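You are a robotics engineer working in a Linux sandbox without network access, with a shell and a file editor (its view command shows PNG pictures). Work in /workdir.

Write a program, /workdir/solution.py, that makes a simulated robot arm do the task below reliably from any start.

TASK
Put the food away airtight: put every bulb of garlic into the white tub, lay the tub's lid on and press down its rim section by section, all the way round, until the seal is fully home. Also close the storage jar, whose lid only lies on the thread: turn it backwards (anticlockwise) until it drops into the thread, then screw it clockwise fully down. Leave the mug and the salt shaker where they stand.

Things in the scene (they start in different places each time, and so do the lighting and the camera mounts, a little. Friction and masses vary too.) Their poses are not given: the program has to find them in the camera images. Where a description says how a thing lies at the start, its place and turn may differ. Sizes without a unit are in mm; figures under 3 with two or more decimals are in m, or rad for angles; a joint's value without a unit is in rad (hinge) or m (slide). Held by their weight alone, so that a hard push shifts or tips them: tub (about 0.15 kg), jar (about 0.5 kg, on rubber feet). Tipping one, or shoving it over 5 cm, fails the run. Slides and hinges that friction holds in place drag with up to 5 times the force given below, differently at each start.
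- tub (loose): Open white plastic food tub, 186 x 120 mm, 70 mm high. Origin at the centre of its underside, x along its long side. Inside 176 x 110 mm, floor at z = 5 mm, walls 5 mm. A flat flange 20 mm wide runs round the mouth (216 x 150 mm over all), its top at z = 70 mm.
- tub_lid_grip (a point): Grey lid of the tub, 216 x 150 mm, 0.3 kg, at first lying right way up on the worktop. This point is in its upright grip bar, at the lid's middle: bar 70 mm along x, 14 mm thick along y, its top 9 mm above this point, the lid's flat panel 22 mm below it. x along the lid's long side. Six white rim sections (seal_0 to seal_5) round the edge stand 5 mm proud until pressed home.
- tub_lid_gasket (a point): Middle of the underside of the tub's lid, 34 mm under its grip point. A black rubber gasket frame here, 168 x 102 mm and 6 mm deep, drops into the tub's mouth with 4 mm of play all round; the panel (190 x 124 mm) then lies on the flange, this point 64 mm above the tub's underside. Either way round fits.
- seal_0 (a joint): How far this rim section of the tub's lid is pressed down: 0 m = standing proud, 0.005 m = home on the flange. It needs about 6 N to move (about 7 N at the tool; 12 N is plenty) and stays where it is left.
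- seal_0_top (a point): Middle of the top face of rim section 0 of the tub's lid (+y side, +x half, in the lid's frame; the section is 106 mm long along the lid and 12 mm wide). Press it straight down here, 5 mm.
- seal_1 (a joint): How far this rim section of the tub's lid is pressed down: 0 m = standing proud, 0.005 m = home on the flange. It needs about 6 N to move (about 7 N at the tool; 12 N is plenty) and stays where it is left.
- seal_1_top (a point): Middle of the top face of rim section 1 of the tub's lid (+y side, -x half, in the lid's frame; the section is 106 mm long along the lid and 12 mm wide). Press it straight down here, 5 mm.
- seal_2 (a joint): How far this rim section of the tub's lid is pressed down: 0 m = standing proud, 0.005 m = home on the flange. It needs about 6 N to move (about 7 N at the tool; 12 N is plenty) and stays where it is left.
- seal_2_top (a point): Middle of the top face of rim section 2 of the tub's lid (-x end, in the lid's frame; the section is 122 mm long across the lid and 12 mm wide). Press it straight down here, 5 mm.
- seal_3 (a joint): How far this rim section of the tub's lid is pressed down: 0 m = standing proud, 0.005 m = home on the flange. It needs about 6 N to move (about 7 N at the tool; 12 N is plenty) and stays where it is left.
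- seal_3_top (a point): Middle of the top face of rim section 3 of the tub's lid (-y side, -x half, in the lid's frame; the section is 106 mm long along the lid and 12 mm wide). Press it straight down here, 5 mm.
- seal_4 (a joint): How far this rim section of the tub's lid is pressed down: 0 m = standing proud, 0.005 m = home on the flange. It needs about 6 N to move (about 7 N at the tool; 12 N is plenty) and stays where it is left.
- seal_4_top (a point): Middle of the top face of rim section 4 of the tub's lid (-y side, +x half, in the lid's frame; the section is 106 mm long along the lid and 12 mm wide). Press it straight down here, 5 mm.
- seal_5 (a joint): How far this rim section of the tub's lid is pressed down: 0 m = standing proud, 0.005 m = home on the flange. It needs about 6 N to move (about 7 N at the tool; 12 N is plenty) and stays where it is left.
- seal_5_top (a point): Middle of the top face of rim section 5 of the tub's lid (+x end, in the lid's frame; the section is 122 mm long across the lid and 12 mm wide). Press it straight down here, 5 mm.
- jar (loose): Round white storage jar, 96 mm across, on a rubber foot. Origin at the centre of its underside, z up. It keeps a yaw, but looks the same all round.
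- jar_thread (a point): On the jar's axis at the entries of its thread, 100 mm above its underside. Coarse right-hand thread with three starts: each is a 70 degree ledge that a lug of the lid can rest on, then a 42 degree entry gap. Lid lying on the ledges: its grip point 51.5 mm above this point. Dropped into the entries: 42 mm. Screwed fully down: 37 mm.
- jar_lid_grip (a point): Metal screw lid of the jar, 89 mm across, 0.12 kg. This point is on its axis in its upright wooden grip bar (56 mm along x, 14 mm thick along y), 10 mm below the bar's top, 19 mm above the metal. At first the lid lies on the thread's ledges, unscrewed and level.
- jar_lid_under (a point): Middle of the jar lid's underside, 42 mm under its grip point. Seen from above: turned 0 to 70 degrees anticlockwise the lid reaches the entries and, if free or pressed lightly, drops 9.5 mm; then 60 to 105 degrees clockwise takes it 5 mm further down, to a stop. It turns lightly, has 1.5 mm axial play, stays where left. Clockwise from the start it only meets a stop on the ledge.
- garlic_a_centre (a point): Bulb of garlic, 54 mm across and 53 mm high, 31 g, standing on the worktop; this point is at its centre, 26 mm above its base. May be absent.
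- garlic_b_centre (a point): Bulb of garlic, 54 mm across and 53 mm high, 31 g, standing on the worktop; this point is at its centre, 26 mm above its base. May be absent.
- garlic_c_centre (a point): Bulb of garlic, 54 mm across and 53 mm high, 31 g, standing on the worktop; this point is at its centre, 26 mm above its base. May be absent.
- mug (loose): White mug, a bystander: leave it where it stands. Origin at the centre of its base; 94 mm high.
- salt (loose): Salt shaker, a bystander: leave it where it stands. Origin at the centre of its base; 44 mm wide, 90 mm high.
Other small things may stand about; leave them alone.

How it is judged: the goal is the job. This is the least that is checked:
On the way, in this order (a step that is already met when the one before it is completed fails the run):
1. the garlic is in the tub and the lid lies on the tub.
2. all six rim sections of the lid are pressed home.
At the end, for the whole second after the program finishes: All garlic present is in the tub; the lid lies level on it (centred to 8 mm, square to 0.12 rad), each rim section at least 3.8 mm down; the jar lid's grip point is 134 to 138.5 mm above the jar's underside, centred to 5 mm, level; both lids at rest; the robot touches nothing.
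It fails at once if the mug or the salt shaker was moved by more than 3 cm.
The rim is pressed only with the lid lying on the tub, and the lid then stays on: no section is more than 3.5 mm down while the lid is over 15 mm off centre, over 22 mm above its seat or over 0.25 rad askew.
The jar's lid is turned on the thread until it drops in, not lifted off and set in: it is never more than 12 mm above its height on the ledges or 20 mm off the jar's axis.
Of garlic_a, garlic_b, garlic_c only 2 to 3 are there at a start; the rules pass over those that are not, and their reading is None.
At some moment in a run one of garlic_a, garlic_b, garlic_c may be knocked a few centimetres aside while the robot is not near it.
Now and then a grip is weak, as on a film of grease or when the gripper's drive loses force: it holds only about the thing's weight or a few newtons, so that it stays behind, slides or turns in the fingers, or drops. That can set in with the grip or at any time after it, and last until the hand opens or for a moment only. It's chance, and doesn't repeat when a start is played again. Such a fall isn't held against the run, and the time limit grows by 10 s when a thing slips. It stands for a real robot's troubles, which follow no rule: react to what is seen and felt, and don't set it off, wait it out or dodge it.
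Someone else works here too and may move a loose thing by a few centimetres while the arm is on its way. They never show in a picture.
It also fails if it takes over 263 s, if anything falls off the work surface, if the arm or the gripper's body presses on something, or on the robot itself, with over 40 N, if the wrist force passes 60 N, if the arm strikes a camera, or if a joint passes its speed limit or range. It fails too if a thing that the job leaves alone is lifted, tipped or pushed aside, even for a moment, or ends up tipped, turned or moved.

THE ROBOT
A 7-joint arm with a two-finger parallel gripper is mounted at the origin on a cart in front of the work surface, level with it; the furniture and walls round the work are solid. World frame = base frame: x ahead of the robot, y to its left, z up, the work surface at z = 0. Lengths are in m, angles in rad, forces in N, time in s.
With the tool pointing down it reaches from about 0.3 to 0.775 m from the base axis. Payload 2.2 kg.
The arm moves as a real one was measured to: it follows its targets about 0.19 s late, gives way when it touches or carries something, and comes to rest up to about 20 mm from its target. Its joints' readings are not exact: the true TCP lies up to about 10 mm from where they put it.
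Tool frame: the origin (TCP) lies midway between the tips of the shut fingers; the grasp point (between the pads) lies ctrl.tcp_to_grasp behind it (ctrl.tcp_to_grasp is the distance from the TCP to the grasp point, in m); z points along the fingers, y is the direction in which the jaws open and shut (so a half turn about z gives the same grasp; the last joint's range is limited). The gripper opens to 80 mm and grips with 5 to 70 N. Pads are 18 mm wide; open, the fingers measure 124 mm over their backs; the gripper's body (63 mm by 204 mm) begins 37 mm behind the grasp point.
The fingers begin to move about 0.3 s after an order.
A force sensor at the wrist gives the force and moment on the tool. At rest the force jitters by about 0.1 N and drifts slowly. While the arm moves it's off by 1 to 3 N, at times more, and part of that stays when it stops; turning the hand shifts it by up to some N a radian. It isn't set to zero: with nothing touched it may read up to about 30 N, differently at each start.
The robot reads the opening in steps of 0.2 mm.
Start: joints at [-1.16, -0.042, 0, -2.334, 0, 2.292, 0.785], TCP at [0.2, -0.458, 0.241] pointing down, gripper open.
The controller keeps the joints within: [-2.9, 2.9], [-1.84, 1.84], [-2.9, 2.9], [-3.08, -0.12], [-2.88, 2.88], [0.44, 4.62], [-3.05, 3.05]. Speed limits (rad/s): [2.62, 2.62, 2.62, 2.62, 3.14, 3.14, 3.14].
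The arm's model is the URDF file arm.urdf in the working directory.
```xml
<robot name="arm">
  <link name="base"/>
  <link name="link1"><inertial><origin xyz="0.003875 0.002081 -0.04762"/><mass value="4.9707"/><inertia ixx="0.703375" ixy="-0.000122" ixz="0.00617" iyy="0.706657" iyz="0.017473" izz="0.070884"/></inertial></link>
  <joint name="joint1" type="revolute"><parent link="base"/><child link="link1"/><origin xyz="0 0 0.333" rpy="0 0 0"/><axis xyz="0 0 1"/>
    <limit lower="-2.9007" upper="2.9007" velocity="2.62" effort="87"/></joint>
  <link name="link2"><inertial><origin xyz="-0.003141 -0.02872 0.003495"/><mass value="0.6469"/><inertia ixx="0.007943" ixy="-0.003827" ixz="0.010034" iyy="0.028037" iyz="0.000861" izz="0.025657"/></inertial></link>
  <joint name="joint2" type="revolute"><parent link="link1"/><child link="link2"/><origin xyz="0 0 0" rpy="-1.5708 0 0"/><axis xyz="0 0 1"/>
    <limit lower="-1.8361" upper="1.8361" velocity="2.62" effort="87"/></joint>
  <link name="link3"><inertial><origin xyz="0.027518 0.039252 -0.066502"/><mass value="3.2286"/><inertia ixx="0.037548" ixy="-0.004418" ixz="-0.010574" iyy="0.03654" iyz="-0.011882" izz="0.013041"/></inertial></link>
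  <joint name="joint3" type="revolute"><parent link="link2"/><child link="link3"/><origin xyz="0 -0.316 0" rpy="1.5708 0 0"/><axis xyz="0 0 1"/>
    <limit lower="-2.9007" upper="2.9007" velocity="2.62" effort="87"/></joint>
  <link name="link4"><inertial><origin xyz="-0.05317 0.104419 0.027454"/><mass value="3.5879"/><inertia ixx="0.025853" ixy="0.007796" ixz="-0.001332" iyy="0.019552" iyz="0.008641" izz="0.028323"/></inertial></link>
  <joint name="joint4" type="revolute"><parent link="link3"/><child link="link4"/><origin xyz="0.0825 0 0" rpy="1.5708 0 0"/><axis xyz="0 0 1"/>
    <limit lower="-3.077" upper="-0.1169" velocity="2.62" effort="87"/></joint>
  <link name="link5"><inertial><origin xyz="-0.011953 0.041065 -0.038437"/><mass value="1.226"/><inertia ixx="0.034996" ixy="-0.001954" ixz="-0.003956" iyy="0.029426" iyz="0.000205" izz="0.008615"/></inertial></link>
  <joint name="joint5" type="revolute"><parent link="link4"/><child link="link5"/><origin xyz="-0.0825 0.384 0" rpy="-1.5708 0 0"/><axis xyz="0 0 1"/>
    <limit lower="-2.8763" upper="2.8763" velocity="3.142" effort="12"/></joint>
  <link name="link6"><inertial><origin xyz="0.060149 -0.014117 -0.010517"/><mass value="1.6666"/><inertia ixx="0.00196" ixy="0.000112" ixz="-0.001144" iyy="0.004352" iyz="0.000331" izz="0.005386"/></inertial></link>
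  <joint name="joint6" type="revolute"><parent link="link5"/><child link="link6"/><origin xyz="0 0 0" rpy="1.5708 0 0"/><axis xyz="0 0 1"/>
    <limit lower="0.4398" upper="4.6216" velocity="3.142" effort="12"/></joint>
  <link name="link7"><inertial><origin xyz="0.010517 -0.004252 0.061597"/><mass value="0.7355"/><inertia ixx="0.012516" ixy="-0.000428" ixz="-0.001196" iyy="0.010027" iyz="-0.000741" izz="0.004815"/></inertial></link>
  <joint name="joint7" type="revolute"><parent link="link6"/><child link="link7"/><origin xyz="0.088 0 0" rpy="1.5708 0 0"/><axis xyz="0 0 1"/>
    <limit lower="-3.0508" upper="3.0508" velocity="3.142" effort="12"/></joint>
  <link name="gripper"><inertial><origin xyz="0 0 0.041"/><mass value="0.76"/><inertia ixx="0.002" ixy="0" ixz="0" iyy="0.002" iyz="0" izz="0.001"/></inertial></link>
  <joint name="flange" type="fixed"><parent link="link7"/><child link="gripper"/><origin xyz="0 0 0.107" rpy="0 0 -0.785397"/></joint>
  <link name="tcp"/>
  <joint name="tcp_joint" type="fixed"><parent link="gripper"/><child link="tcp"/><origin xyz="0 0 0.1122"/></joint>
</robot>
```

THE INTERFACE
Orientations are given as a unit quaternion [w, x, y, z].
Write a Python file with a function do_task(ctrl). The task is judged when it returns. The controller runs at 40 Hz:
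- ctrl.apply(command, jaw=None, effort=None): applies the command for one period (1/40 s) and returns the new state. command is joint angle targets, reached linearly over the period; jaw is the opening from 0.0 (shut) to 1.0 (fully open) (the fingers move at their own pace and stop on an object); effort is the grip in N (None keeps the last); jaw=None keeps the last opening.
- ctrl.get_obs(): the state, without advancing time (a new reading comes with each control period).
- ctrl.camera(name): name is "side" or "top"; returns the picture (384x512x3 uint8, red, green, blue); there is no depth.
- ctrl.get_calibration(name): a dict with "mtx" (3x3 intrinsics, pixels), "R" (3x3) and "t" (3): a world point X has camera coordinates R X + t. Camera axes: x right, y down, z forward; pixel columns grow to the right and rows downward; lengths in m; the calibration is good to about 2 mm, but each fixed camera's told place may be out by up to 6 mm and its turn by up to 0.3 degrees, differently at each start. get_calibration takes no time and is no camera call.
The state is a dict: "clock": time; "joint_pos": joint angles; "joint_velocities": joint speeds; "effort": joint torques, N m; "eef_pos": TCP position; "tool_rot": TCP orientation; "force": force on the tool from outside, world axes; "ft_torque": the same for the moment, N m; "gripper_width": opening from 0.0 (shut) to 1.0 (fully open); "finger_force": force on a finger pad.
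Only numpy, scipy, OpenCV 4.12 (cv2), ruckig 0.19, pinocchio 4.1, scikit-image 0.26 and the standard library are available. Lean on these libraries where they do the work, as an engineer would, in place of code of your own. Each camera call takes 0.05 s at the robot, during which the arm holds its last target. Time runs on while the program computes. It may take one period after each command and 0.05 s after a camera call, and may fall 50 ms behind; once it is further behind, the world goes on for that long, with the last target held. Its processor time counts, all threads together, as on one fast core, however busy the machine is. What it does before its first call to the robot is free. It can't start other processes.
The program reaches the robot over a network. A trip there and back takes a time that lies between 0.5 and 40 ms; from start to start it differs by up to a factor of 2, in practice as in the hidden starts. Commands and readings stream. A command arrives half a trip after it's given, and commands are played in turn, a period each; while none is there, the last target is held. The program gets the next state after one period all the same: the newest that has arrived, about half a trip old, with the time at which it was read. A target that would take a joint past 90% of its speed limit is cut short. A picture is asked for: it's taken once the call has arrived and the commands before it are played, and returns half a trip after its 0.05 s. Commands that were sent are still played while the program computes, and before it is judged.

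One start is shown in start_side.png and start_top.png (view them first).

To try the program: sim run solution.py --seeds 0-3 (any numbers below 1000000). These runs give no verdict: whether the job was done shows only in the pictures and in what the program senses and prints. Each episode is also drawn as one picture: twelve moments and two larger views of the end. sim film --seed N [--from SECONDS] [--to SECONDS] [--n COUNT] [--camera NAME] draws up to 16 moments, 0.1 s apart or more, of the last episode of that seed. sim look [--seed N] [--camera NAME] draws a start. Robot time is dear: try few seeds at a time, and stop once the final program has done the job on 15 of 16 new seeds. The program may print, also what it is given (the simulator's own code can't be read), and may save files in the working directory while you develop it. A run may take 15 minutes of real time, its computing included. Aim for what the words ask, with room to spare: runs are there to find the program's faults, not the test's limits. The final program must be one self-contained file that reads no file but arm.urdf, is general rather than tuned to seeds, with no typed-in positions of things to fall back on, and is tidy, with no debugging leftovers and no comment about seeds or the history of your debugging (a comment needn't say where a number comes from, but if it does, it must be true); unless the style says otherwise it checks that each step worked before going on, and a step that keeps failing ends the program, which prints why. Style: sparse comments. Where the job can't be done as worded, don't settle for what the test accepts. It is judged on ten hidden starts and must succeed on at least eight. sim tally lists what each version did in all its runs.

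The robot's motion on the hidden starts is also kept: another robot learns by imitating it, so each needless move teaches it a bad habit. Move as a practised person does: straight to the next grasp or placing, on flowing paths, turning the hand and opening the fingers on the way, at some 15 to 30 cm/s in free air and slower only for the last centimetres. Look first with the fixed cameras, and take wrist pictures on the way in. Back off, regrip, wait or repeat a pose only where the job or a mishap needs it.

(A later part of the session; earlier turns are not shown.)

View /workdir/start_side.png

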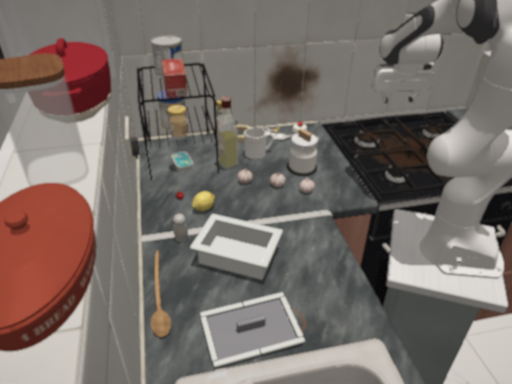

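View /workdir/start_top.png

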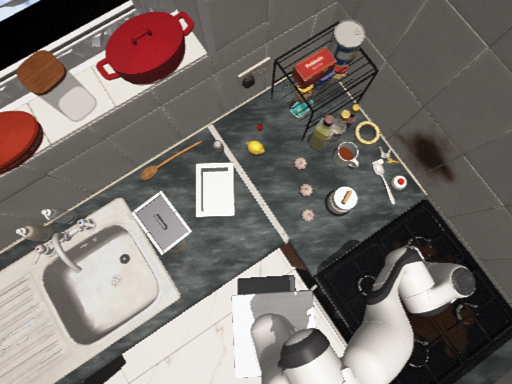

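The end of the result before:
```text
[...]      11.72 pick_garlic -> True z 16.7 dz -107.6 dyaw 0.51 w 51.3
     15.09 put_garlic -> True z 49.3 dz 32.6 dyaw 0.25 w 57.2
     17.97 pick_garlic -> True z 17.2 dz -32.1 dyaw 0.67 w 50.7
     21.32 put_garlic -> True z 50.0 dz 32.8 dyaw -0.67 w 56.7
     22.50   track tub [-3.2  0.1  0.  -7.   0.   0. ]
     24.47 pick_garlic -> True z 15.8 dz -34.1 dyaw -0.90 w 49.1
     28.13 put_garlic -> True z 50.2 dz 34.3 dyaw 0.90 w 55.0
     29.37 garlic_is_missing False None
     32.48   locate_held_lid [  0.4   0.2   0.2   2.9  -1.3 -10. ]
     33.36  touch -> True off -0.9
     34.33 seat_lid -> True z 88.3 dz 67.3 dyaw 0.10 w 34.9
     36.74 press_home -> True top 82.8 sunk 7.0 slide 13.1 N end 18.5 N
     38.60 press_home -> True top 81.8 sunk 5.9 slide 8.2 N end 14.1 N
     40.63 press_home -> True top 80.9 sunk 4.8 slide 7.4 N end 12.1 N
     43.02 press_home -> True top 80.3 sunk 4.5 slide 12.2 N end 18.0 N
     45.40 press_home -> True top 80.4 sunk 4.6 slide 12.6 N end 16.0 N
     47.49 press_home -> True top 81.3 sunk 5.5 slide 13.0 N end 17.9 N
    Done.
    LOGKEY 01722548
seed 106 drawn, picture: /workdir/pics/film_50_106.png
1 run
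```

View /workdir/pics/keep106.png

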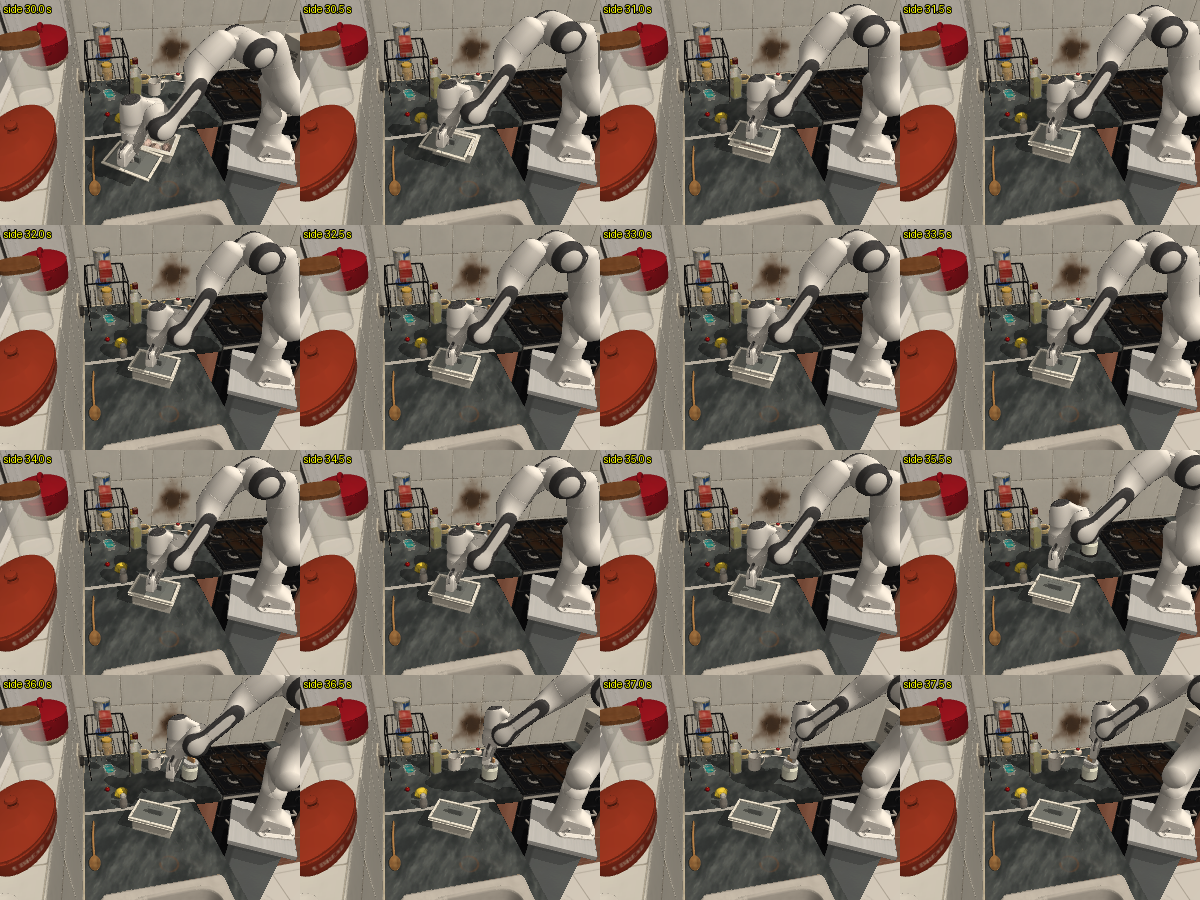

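```bash
cd /workdir && md5sum solution.py && sim run solution.py --seeds 108-111
```

```text
8275ae1c045f9088f136bf48295b37a1  solution.py
seed 108: ran (53.4 s, 0.23 s of it while the program computed)
  peaks (forces smoothed over 0.04 s; joint_speed as a share of its limit): {'wrist_N': 20.83, 'joint_speed': 0.61}; upsets: ['garlic_a was moved 27 mm at 2.5 s']
  printed:
    Done.
seed 109: ran (42.38 s, 0.22 s of it while the program computed)
  peaks (forces smoothed over 0.04 s; joint_speed as a share of its limit): {'wrist_N': 21.53, 'joint_speed': 0.49}
  printed:
    Done.
seed 110: ran (47.05 s, 0.23 s of it while the program computed)
  peaks (forces smoothed over 0.04 s; joint_speed as a share of its limit): {'wrist_N': 21.54, 'joint_speed': 0.55}; upsets: ['garlic_b knocked at 45.7 s']
  printed:
    Done.
seed 111: ran (55.32 s, 0.23 s of it while the program computed)
  peaks (forces smoothed over 0.04 s; joint_speed as a share of its limit): {'wrist_N': 22.69, 'joint_speed': 0.62}; upsets: ['garlic_a knocked at 12.0 s']
  printed:
    Done.
seed 108 drawn, picture: /workdir/pics/film_54_108.png
seed 109 drawn, picture: /workdir/pics/film_54_109.png
seed 110 drawn, picture: /workdir/pics/film_54_110.png
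seed 111 drawn, picture: /workdir/pics/film_54_111.png
4 run
```

View /workdir/pics/film_54_108.png

View /workdir/pics/film_54_109.png

View /workdir/pics/film_54_110.png

View /workdir/pics/film_54_111.png

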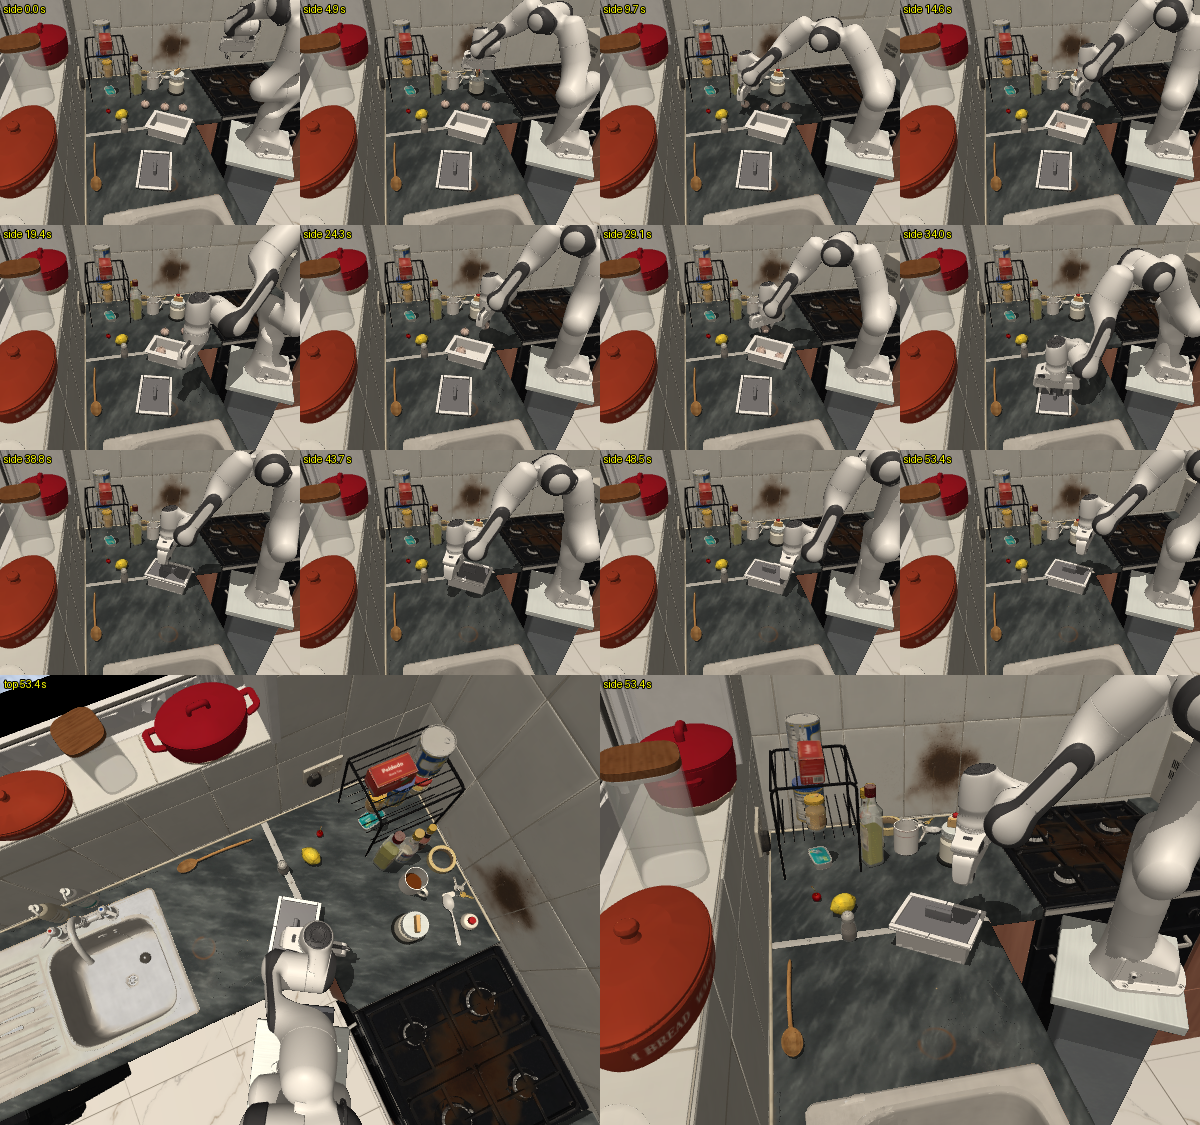

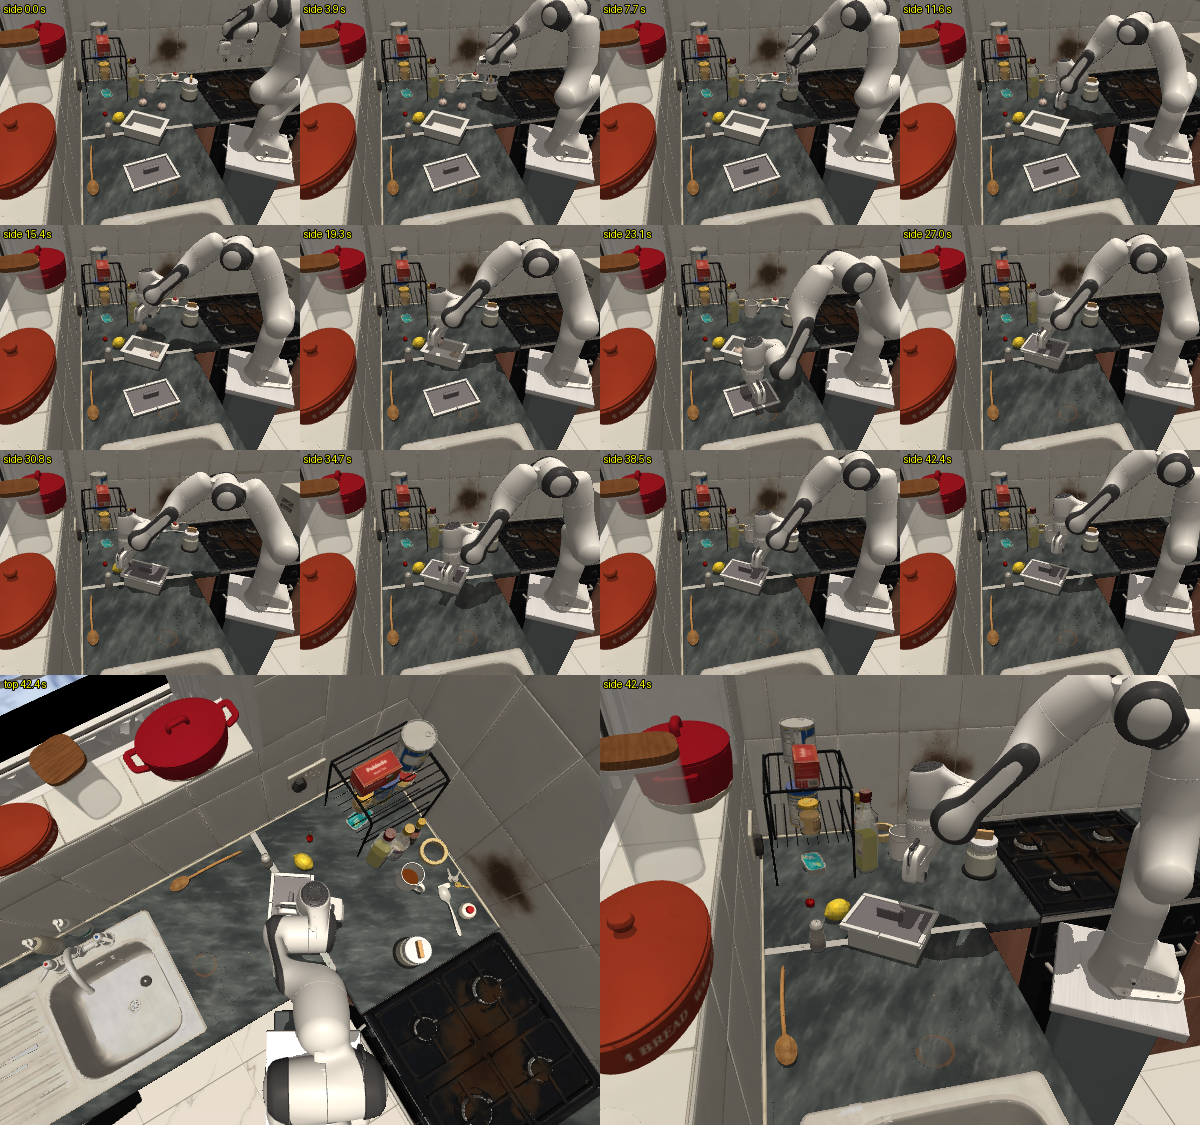

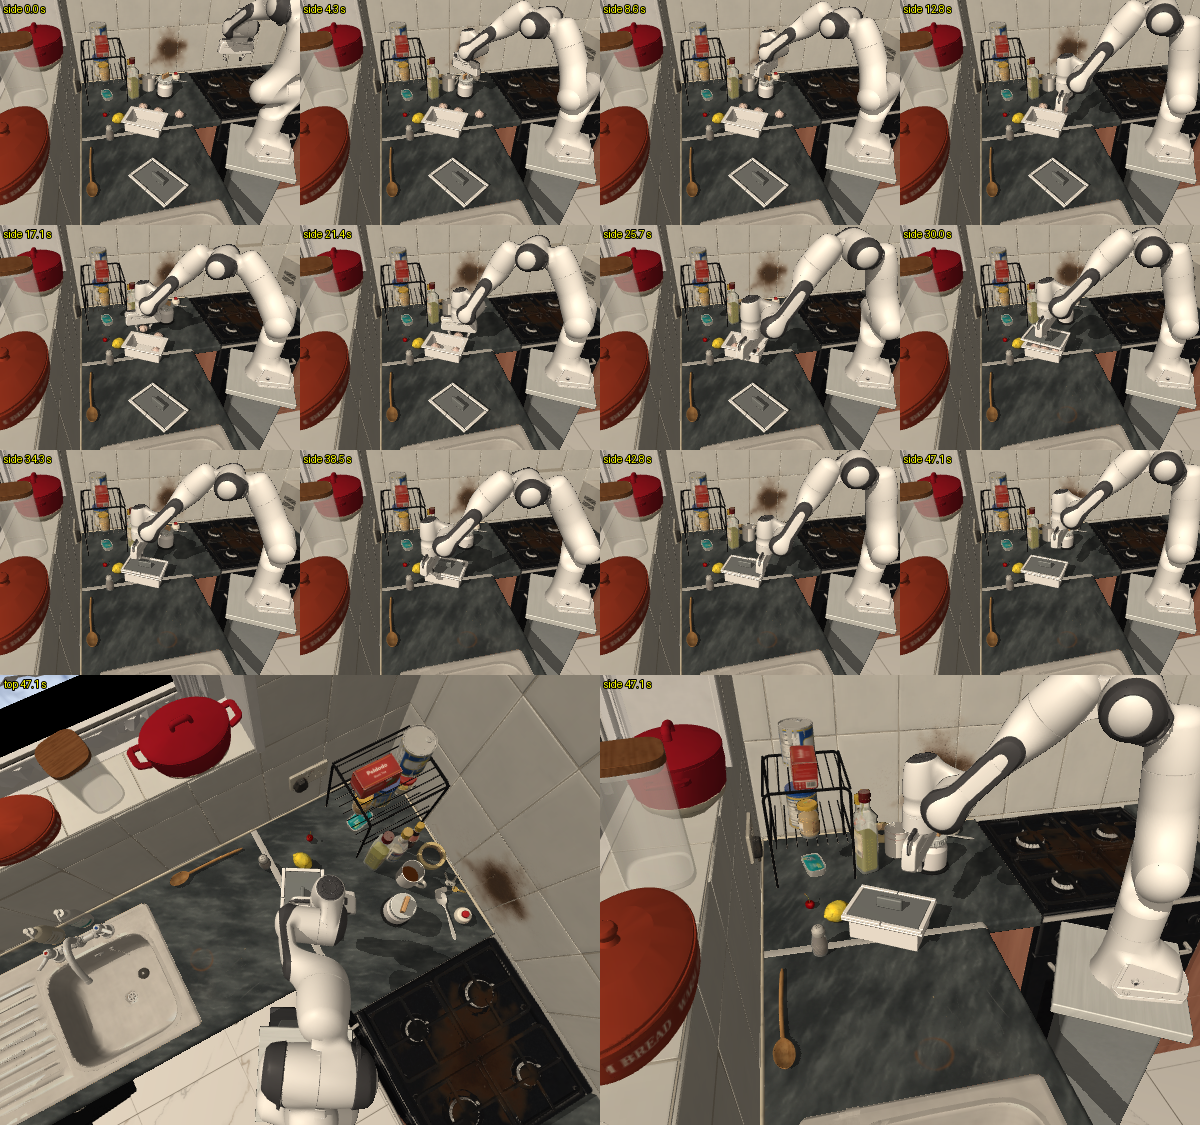

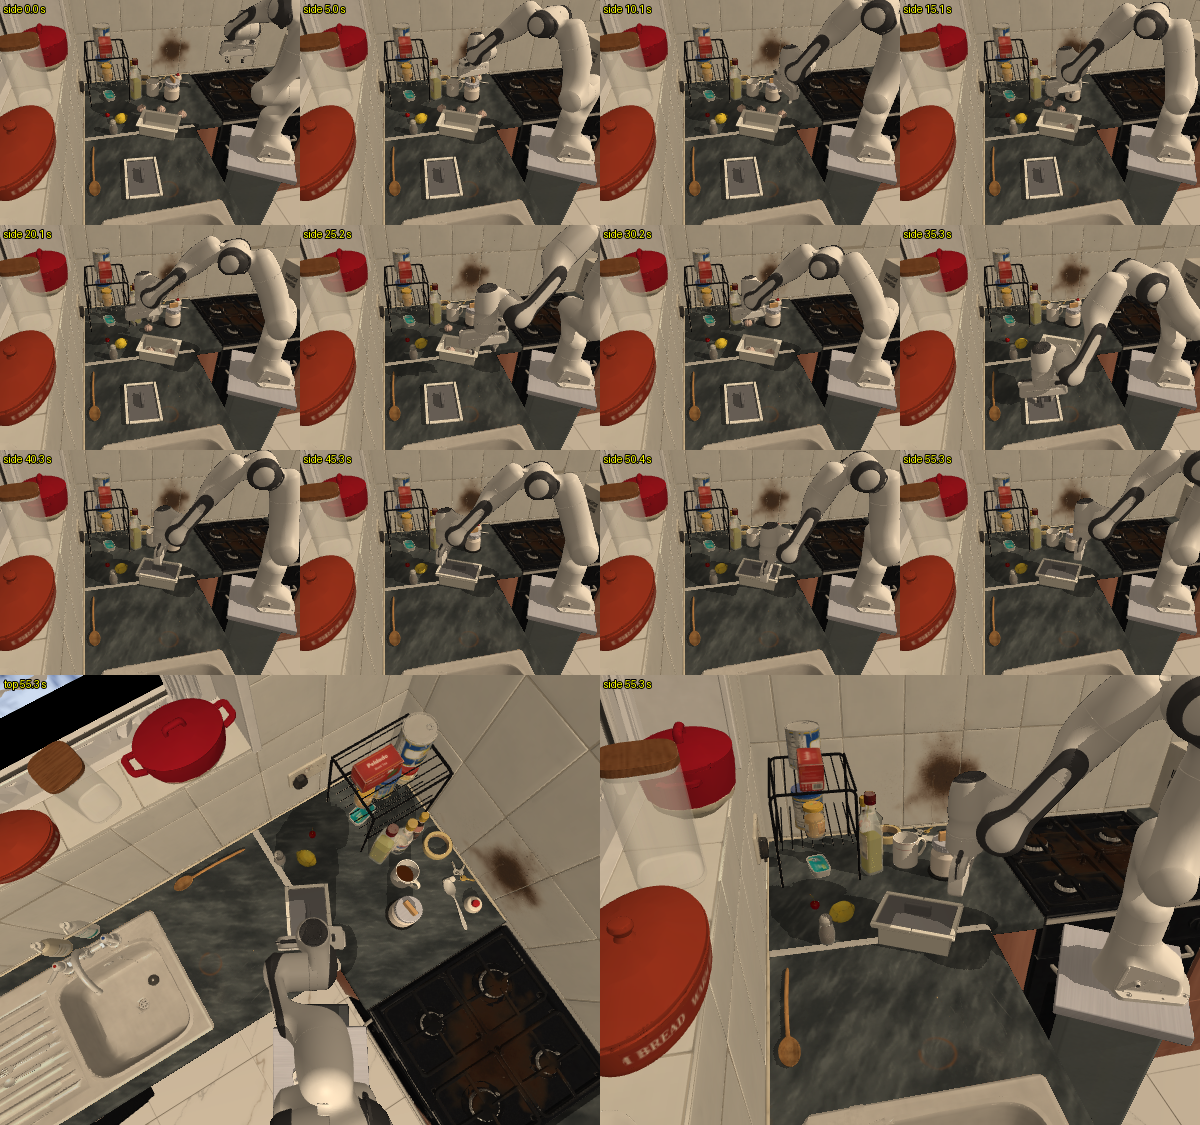

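```bash
cd /workdir && sim film --seed 108 --from 15 --to 18.75 --n 16 --camera side; sim film --seed 111 --from 20.2 --to 24.0 --n 16 --camera side; python - <<'E'
import cv2,glob,numpy as np
for s,(x0,y0) in ((108,(135,65)),(111,(105,65))):
    f=sorted(glob.glob(f'pics/part_*_{s}.png'))[-1]; im=cv2.imread(f)
    t=[cv2.resize(im[r*225+y0:r*225+y0+75,c*300+x0:c*300+x0+90],None,fx=3.5,fy=3.5,interpolation=cv2.INTER_CUBIC) for r in range(4) for c in range(4)]
    cv2.imwrite(f'pics/zoom{s}.png',np.vstack([np.hstack(t[i*4:i*4+4]) for i in range(4)]))
E
```

View /workdir/pics/zoom108.png

View /workdir/pics/zoom111.png

```text
picture: /workdir/pics/part_5_108.png
picture: /workdir/pics/part_6_111.png
```

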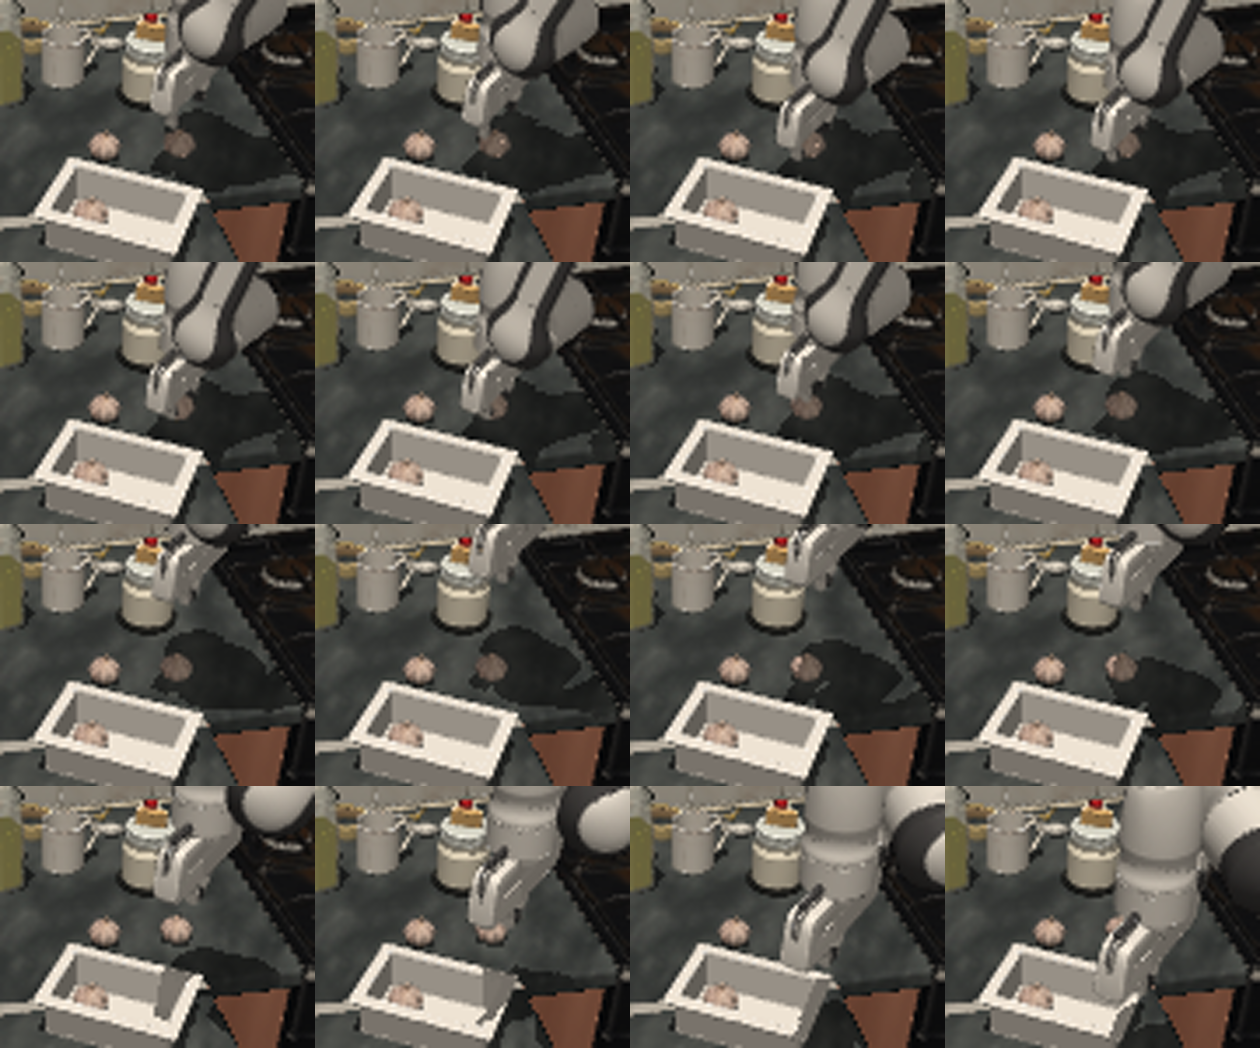

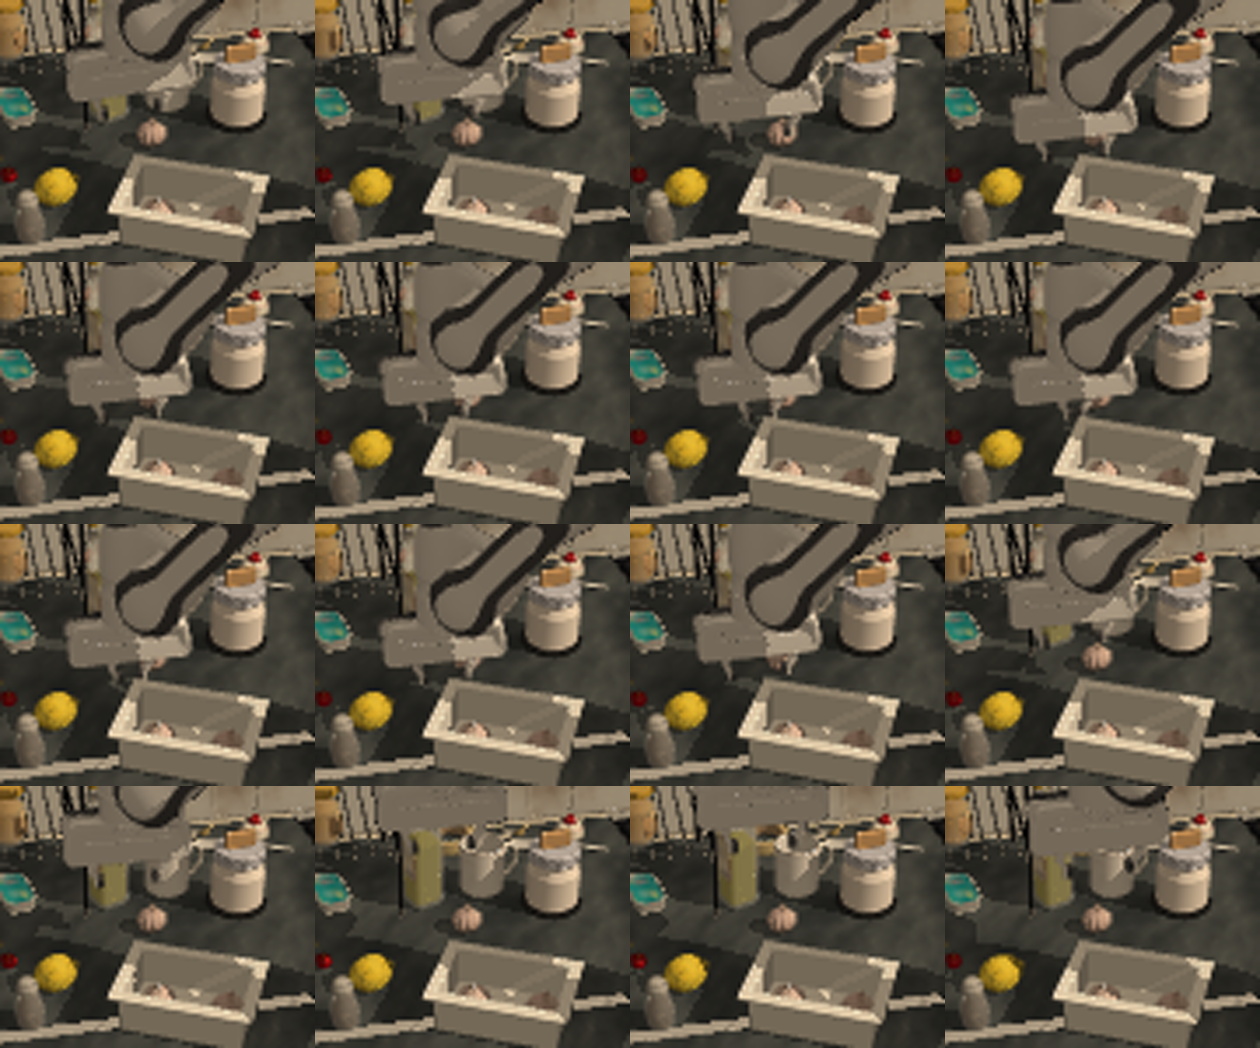

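```bash
cd /workdir && md5sum solution.py && sim run solution.py --seeds 112-115
```

```text
8275ae1c045f9088f136bf48295b37a1  solution.py
seed 112: ran (48.75 s, 0.63 s of it while the program computed)
  peaks (forces smoothed over 0.04 s; joint_speed as a share of its limit): {'wrist_N': 21.61, 'joint_speed': 0.48}
  printed:
    Done.
seed 113: ran (43.51 s, 0.23 s of it while the program computed)
  peaks (forces smoothed over 0.04 s; joint_speed as a share of its limit): {'wrist_N': 21.85, 'joint_speed': 0.66}
  printed:
    Done.
seed 114: ran (43.26 s, 0.23 s of it while the program computed)
  peaks (forces smoothed over 0.04 s; joint_speed as a share of its limit): {'wrist_N': 21.39, 'joint_speed': 0.46}; upsets: ['garlic_a knocked at 8.4 s']
  printed:
    Done.
seed 115: ran (41.93 s, 0.22 s of it while the program computed)
  peaks (forces smoothed over 0.04 s; joint_speed as a share of its limit): {'wrist_N': 18.96, 'joint_speed': 0.43}
  printed:
    Done.
seed 112 drawn, picture: /workdir/pics/film_58_112.png
seed 113 drawn, picture: /workdir/pics/film_58_113.png
seed 114 drawn, picture: /workdir/pics/film_58_114.png
seed 115 drawn, picture: /workdir/pics/film_58_115.png
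4 run
```

View /workdir/pics/film_58_112.png

View /workdir/pics/film_58_113.png

View /workdir/pics/film_58_114.png

View /workdir/pics/film_58_115.png

```bash
cd /workdir && sim tally | tail -4; md5sum solution.py; sim film --seed 112 --from 22 --to 34 --n 16 --camera side; cp $(ls -t pics/part_*_112.png | head -1) pics/keep112.png
```

View /workdir/pics/keep112.png

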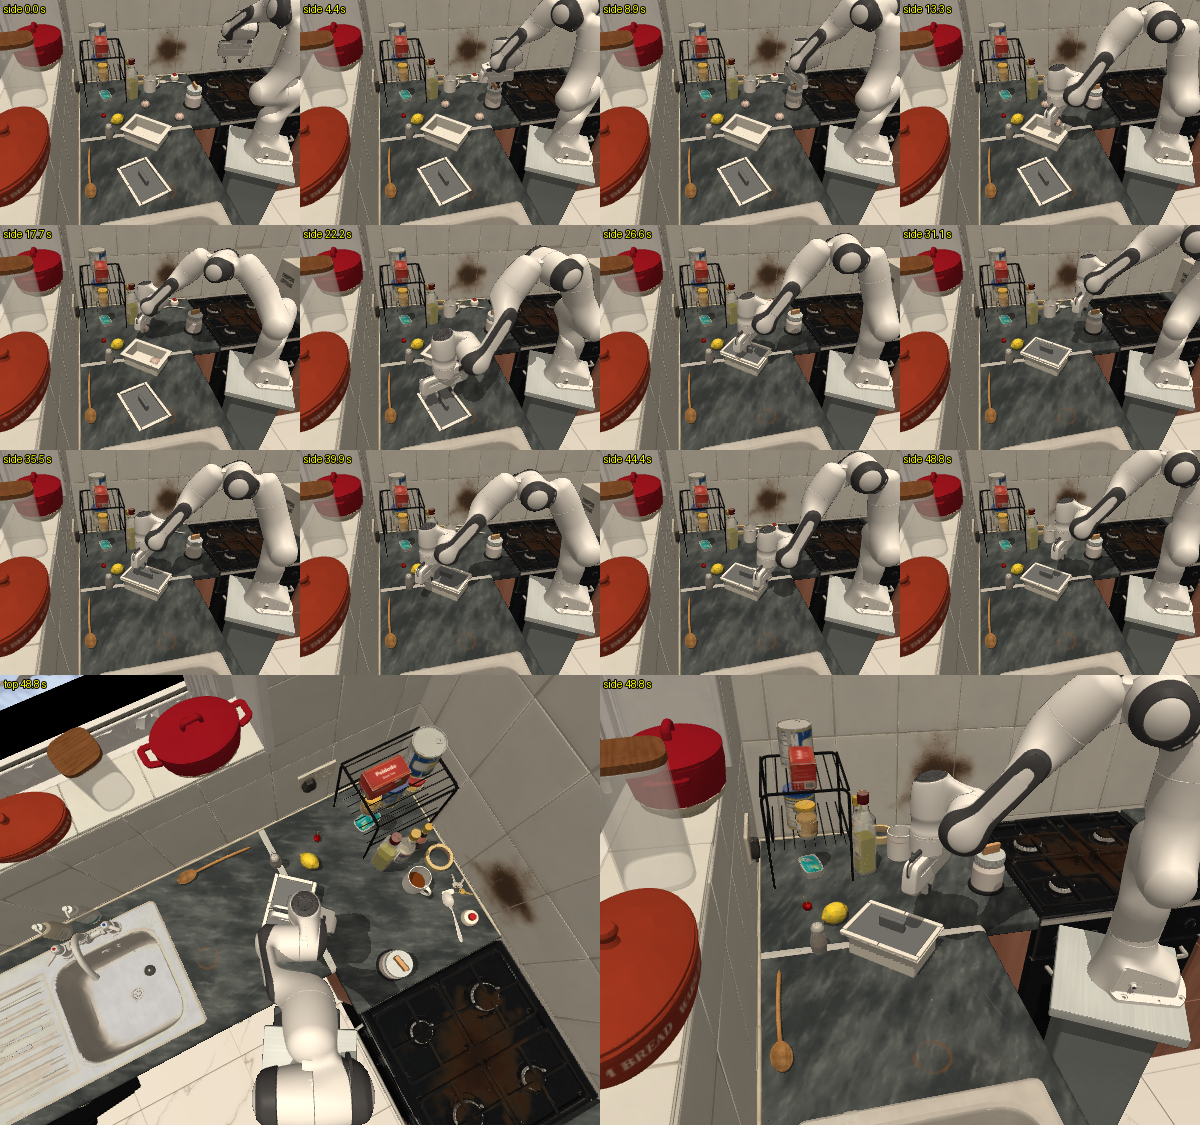

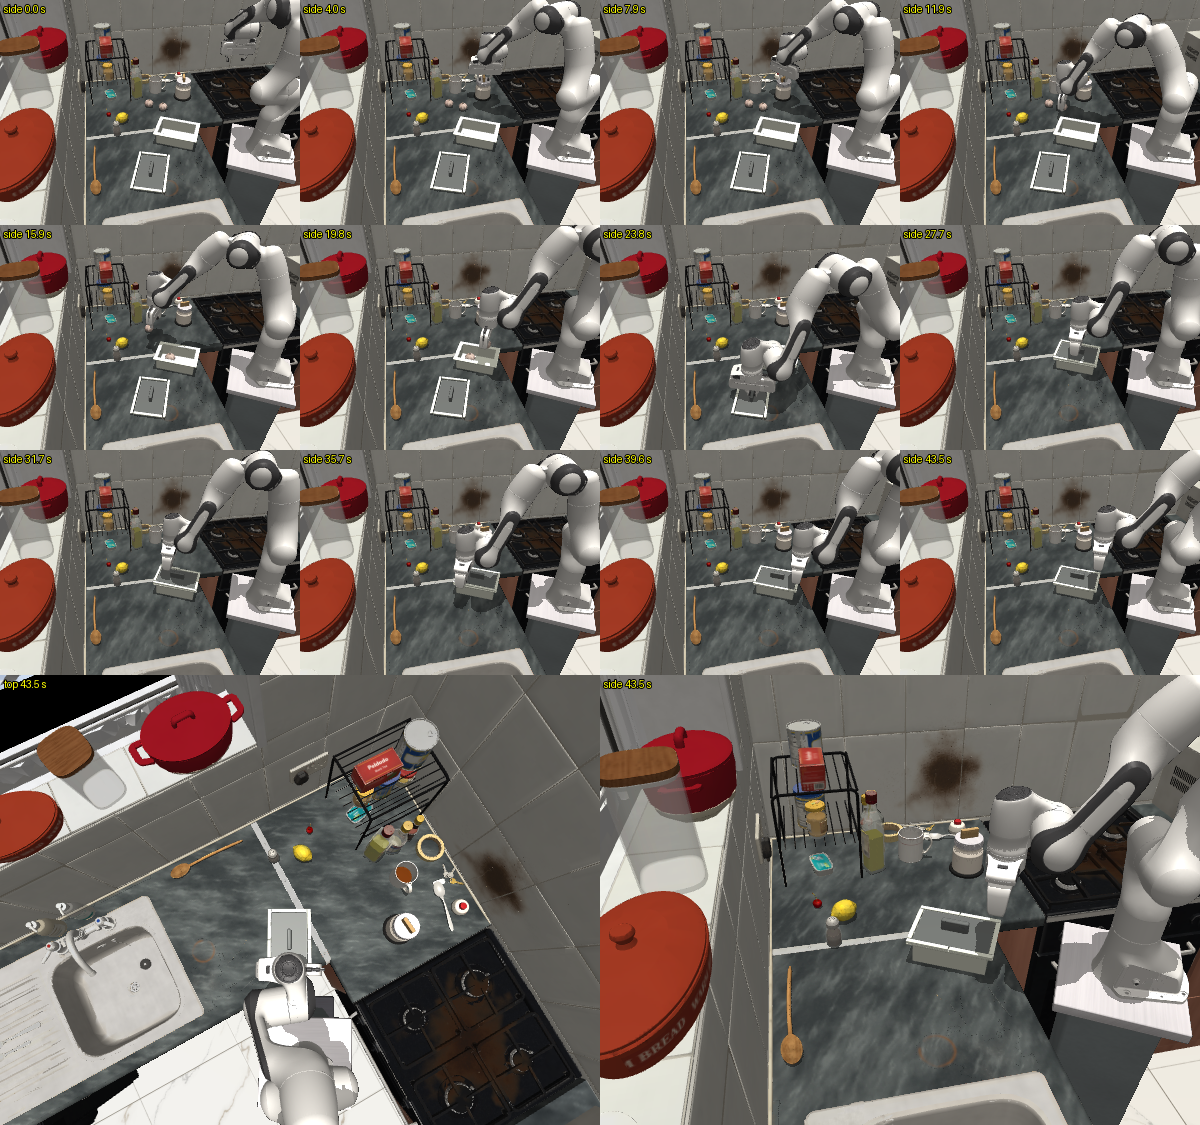

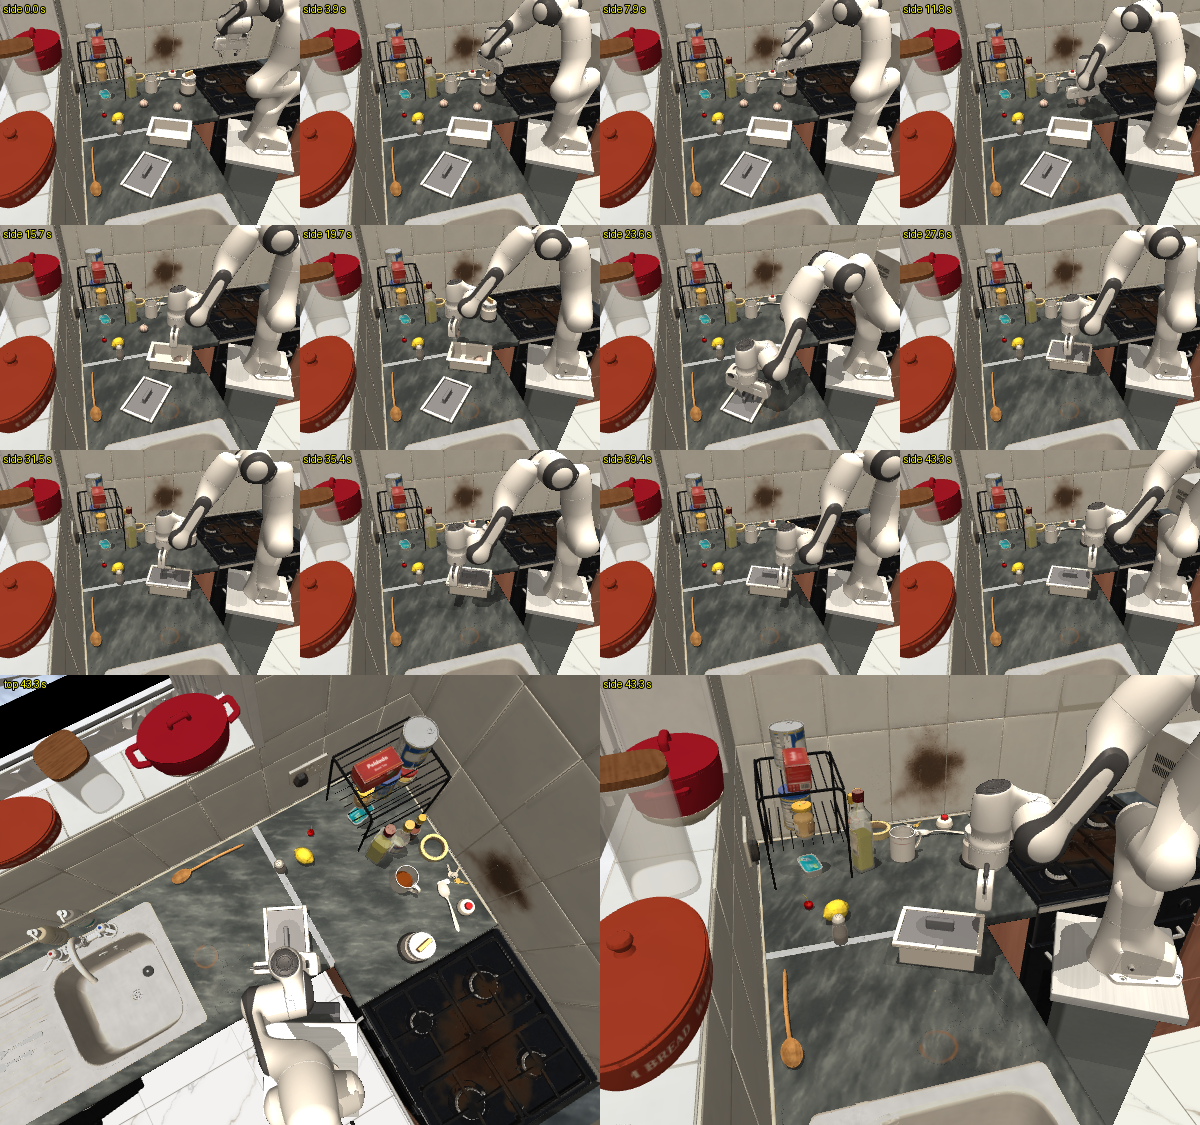

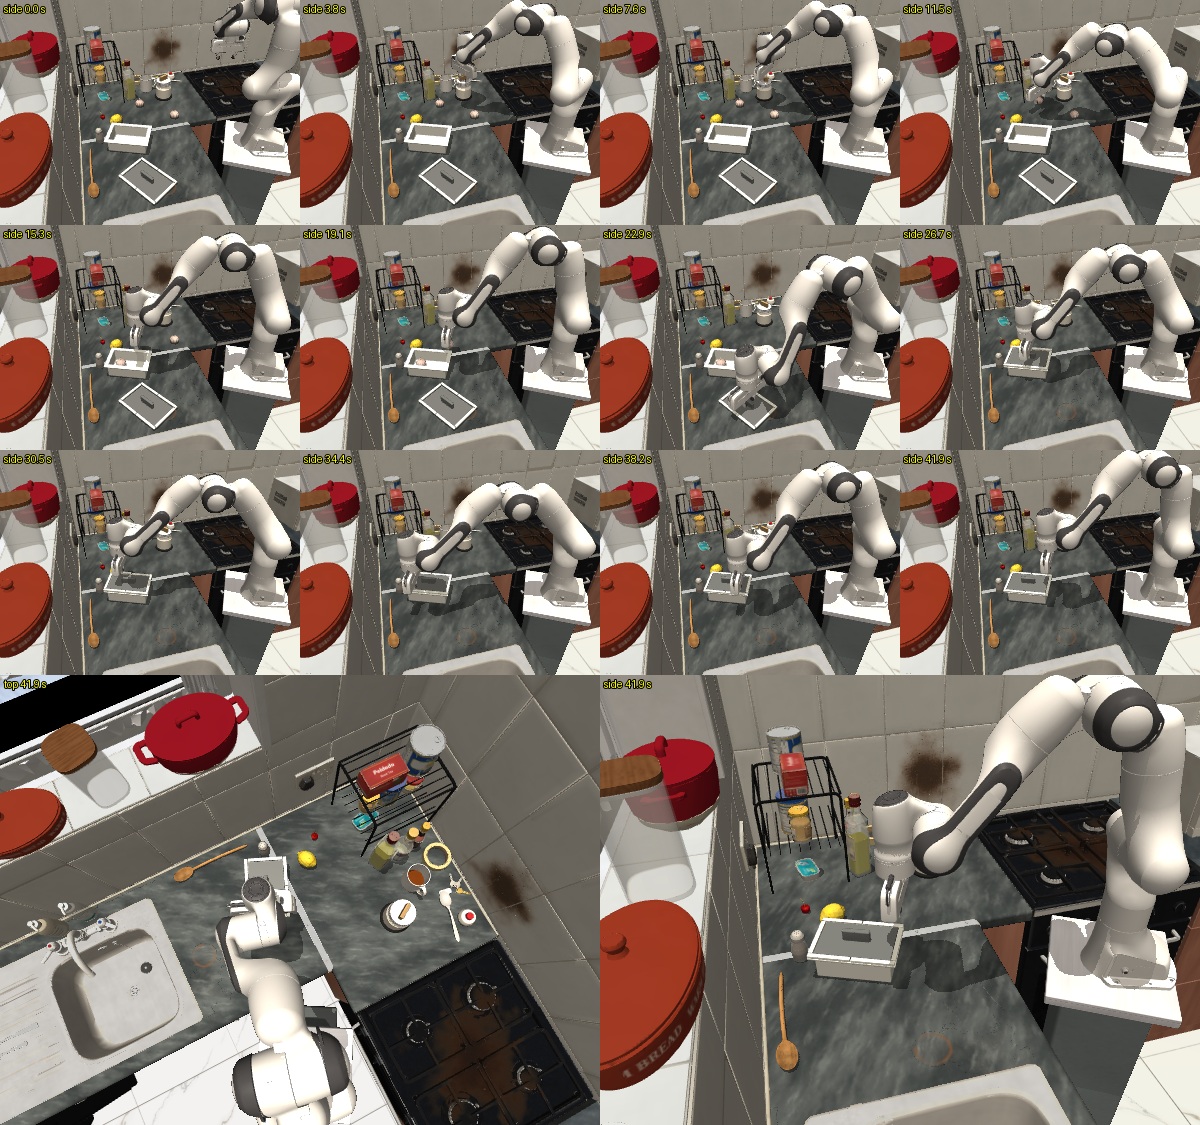

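```text
version 12, dev_run.py: 1 runs, on seeds 12; peak wrist force 8 N, highest fall 729 mm, largest shift of a thing to be left alone 0 mm
version 13, dev_run.py: 1 runs, on seeds 14; peak wrist force 22 N, highest fall 50 mm, largest shift of a thing to be left alone 0 mm
version 14, solution.py as it stands: 16 runs, on seeds 100-115; peak wrist force 24 N, highest fall 26 mm, largest shift of a thing to be left alone 0 mm
version 15, dev_run.py: 3 runs, on seeds 100,102,106; peak wrist force 25 N, highest fall 20 mm, largest shift of a thing to be left alone 0 mm
8275ae1c045f9088f136bf48295b37a1  solution.py
picture: /workdir/pics/part_7_112.png
```

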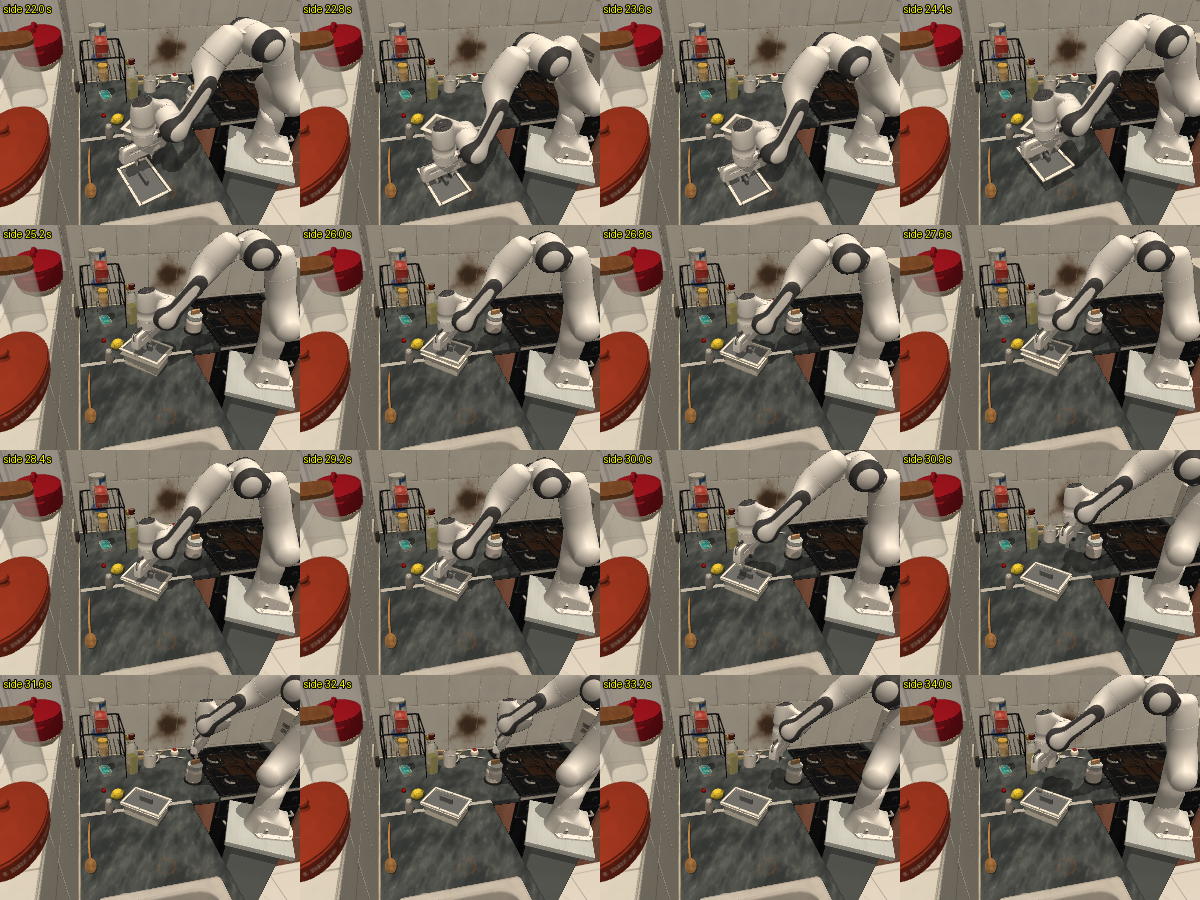

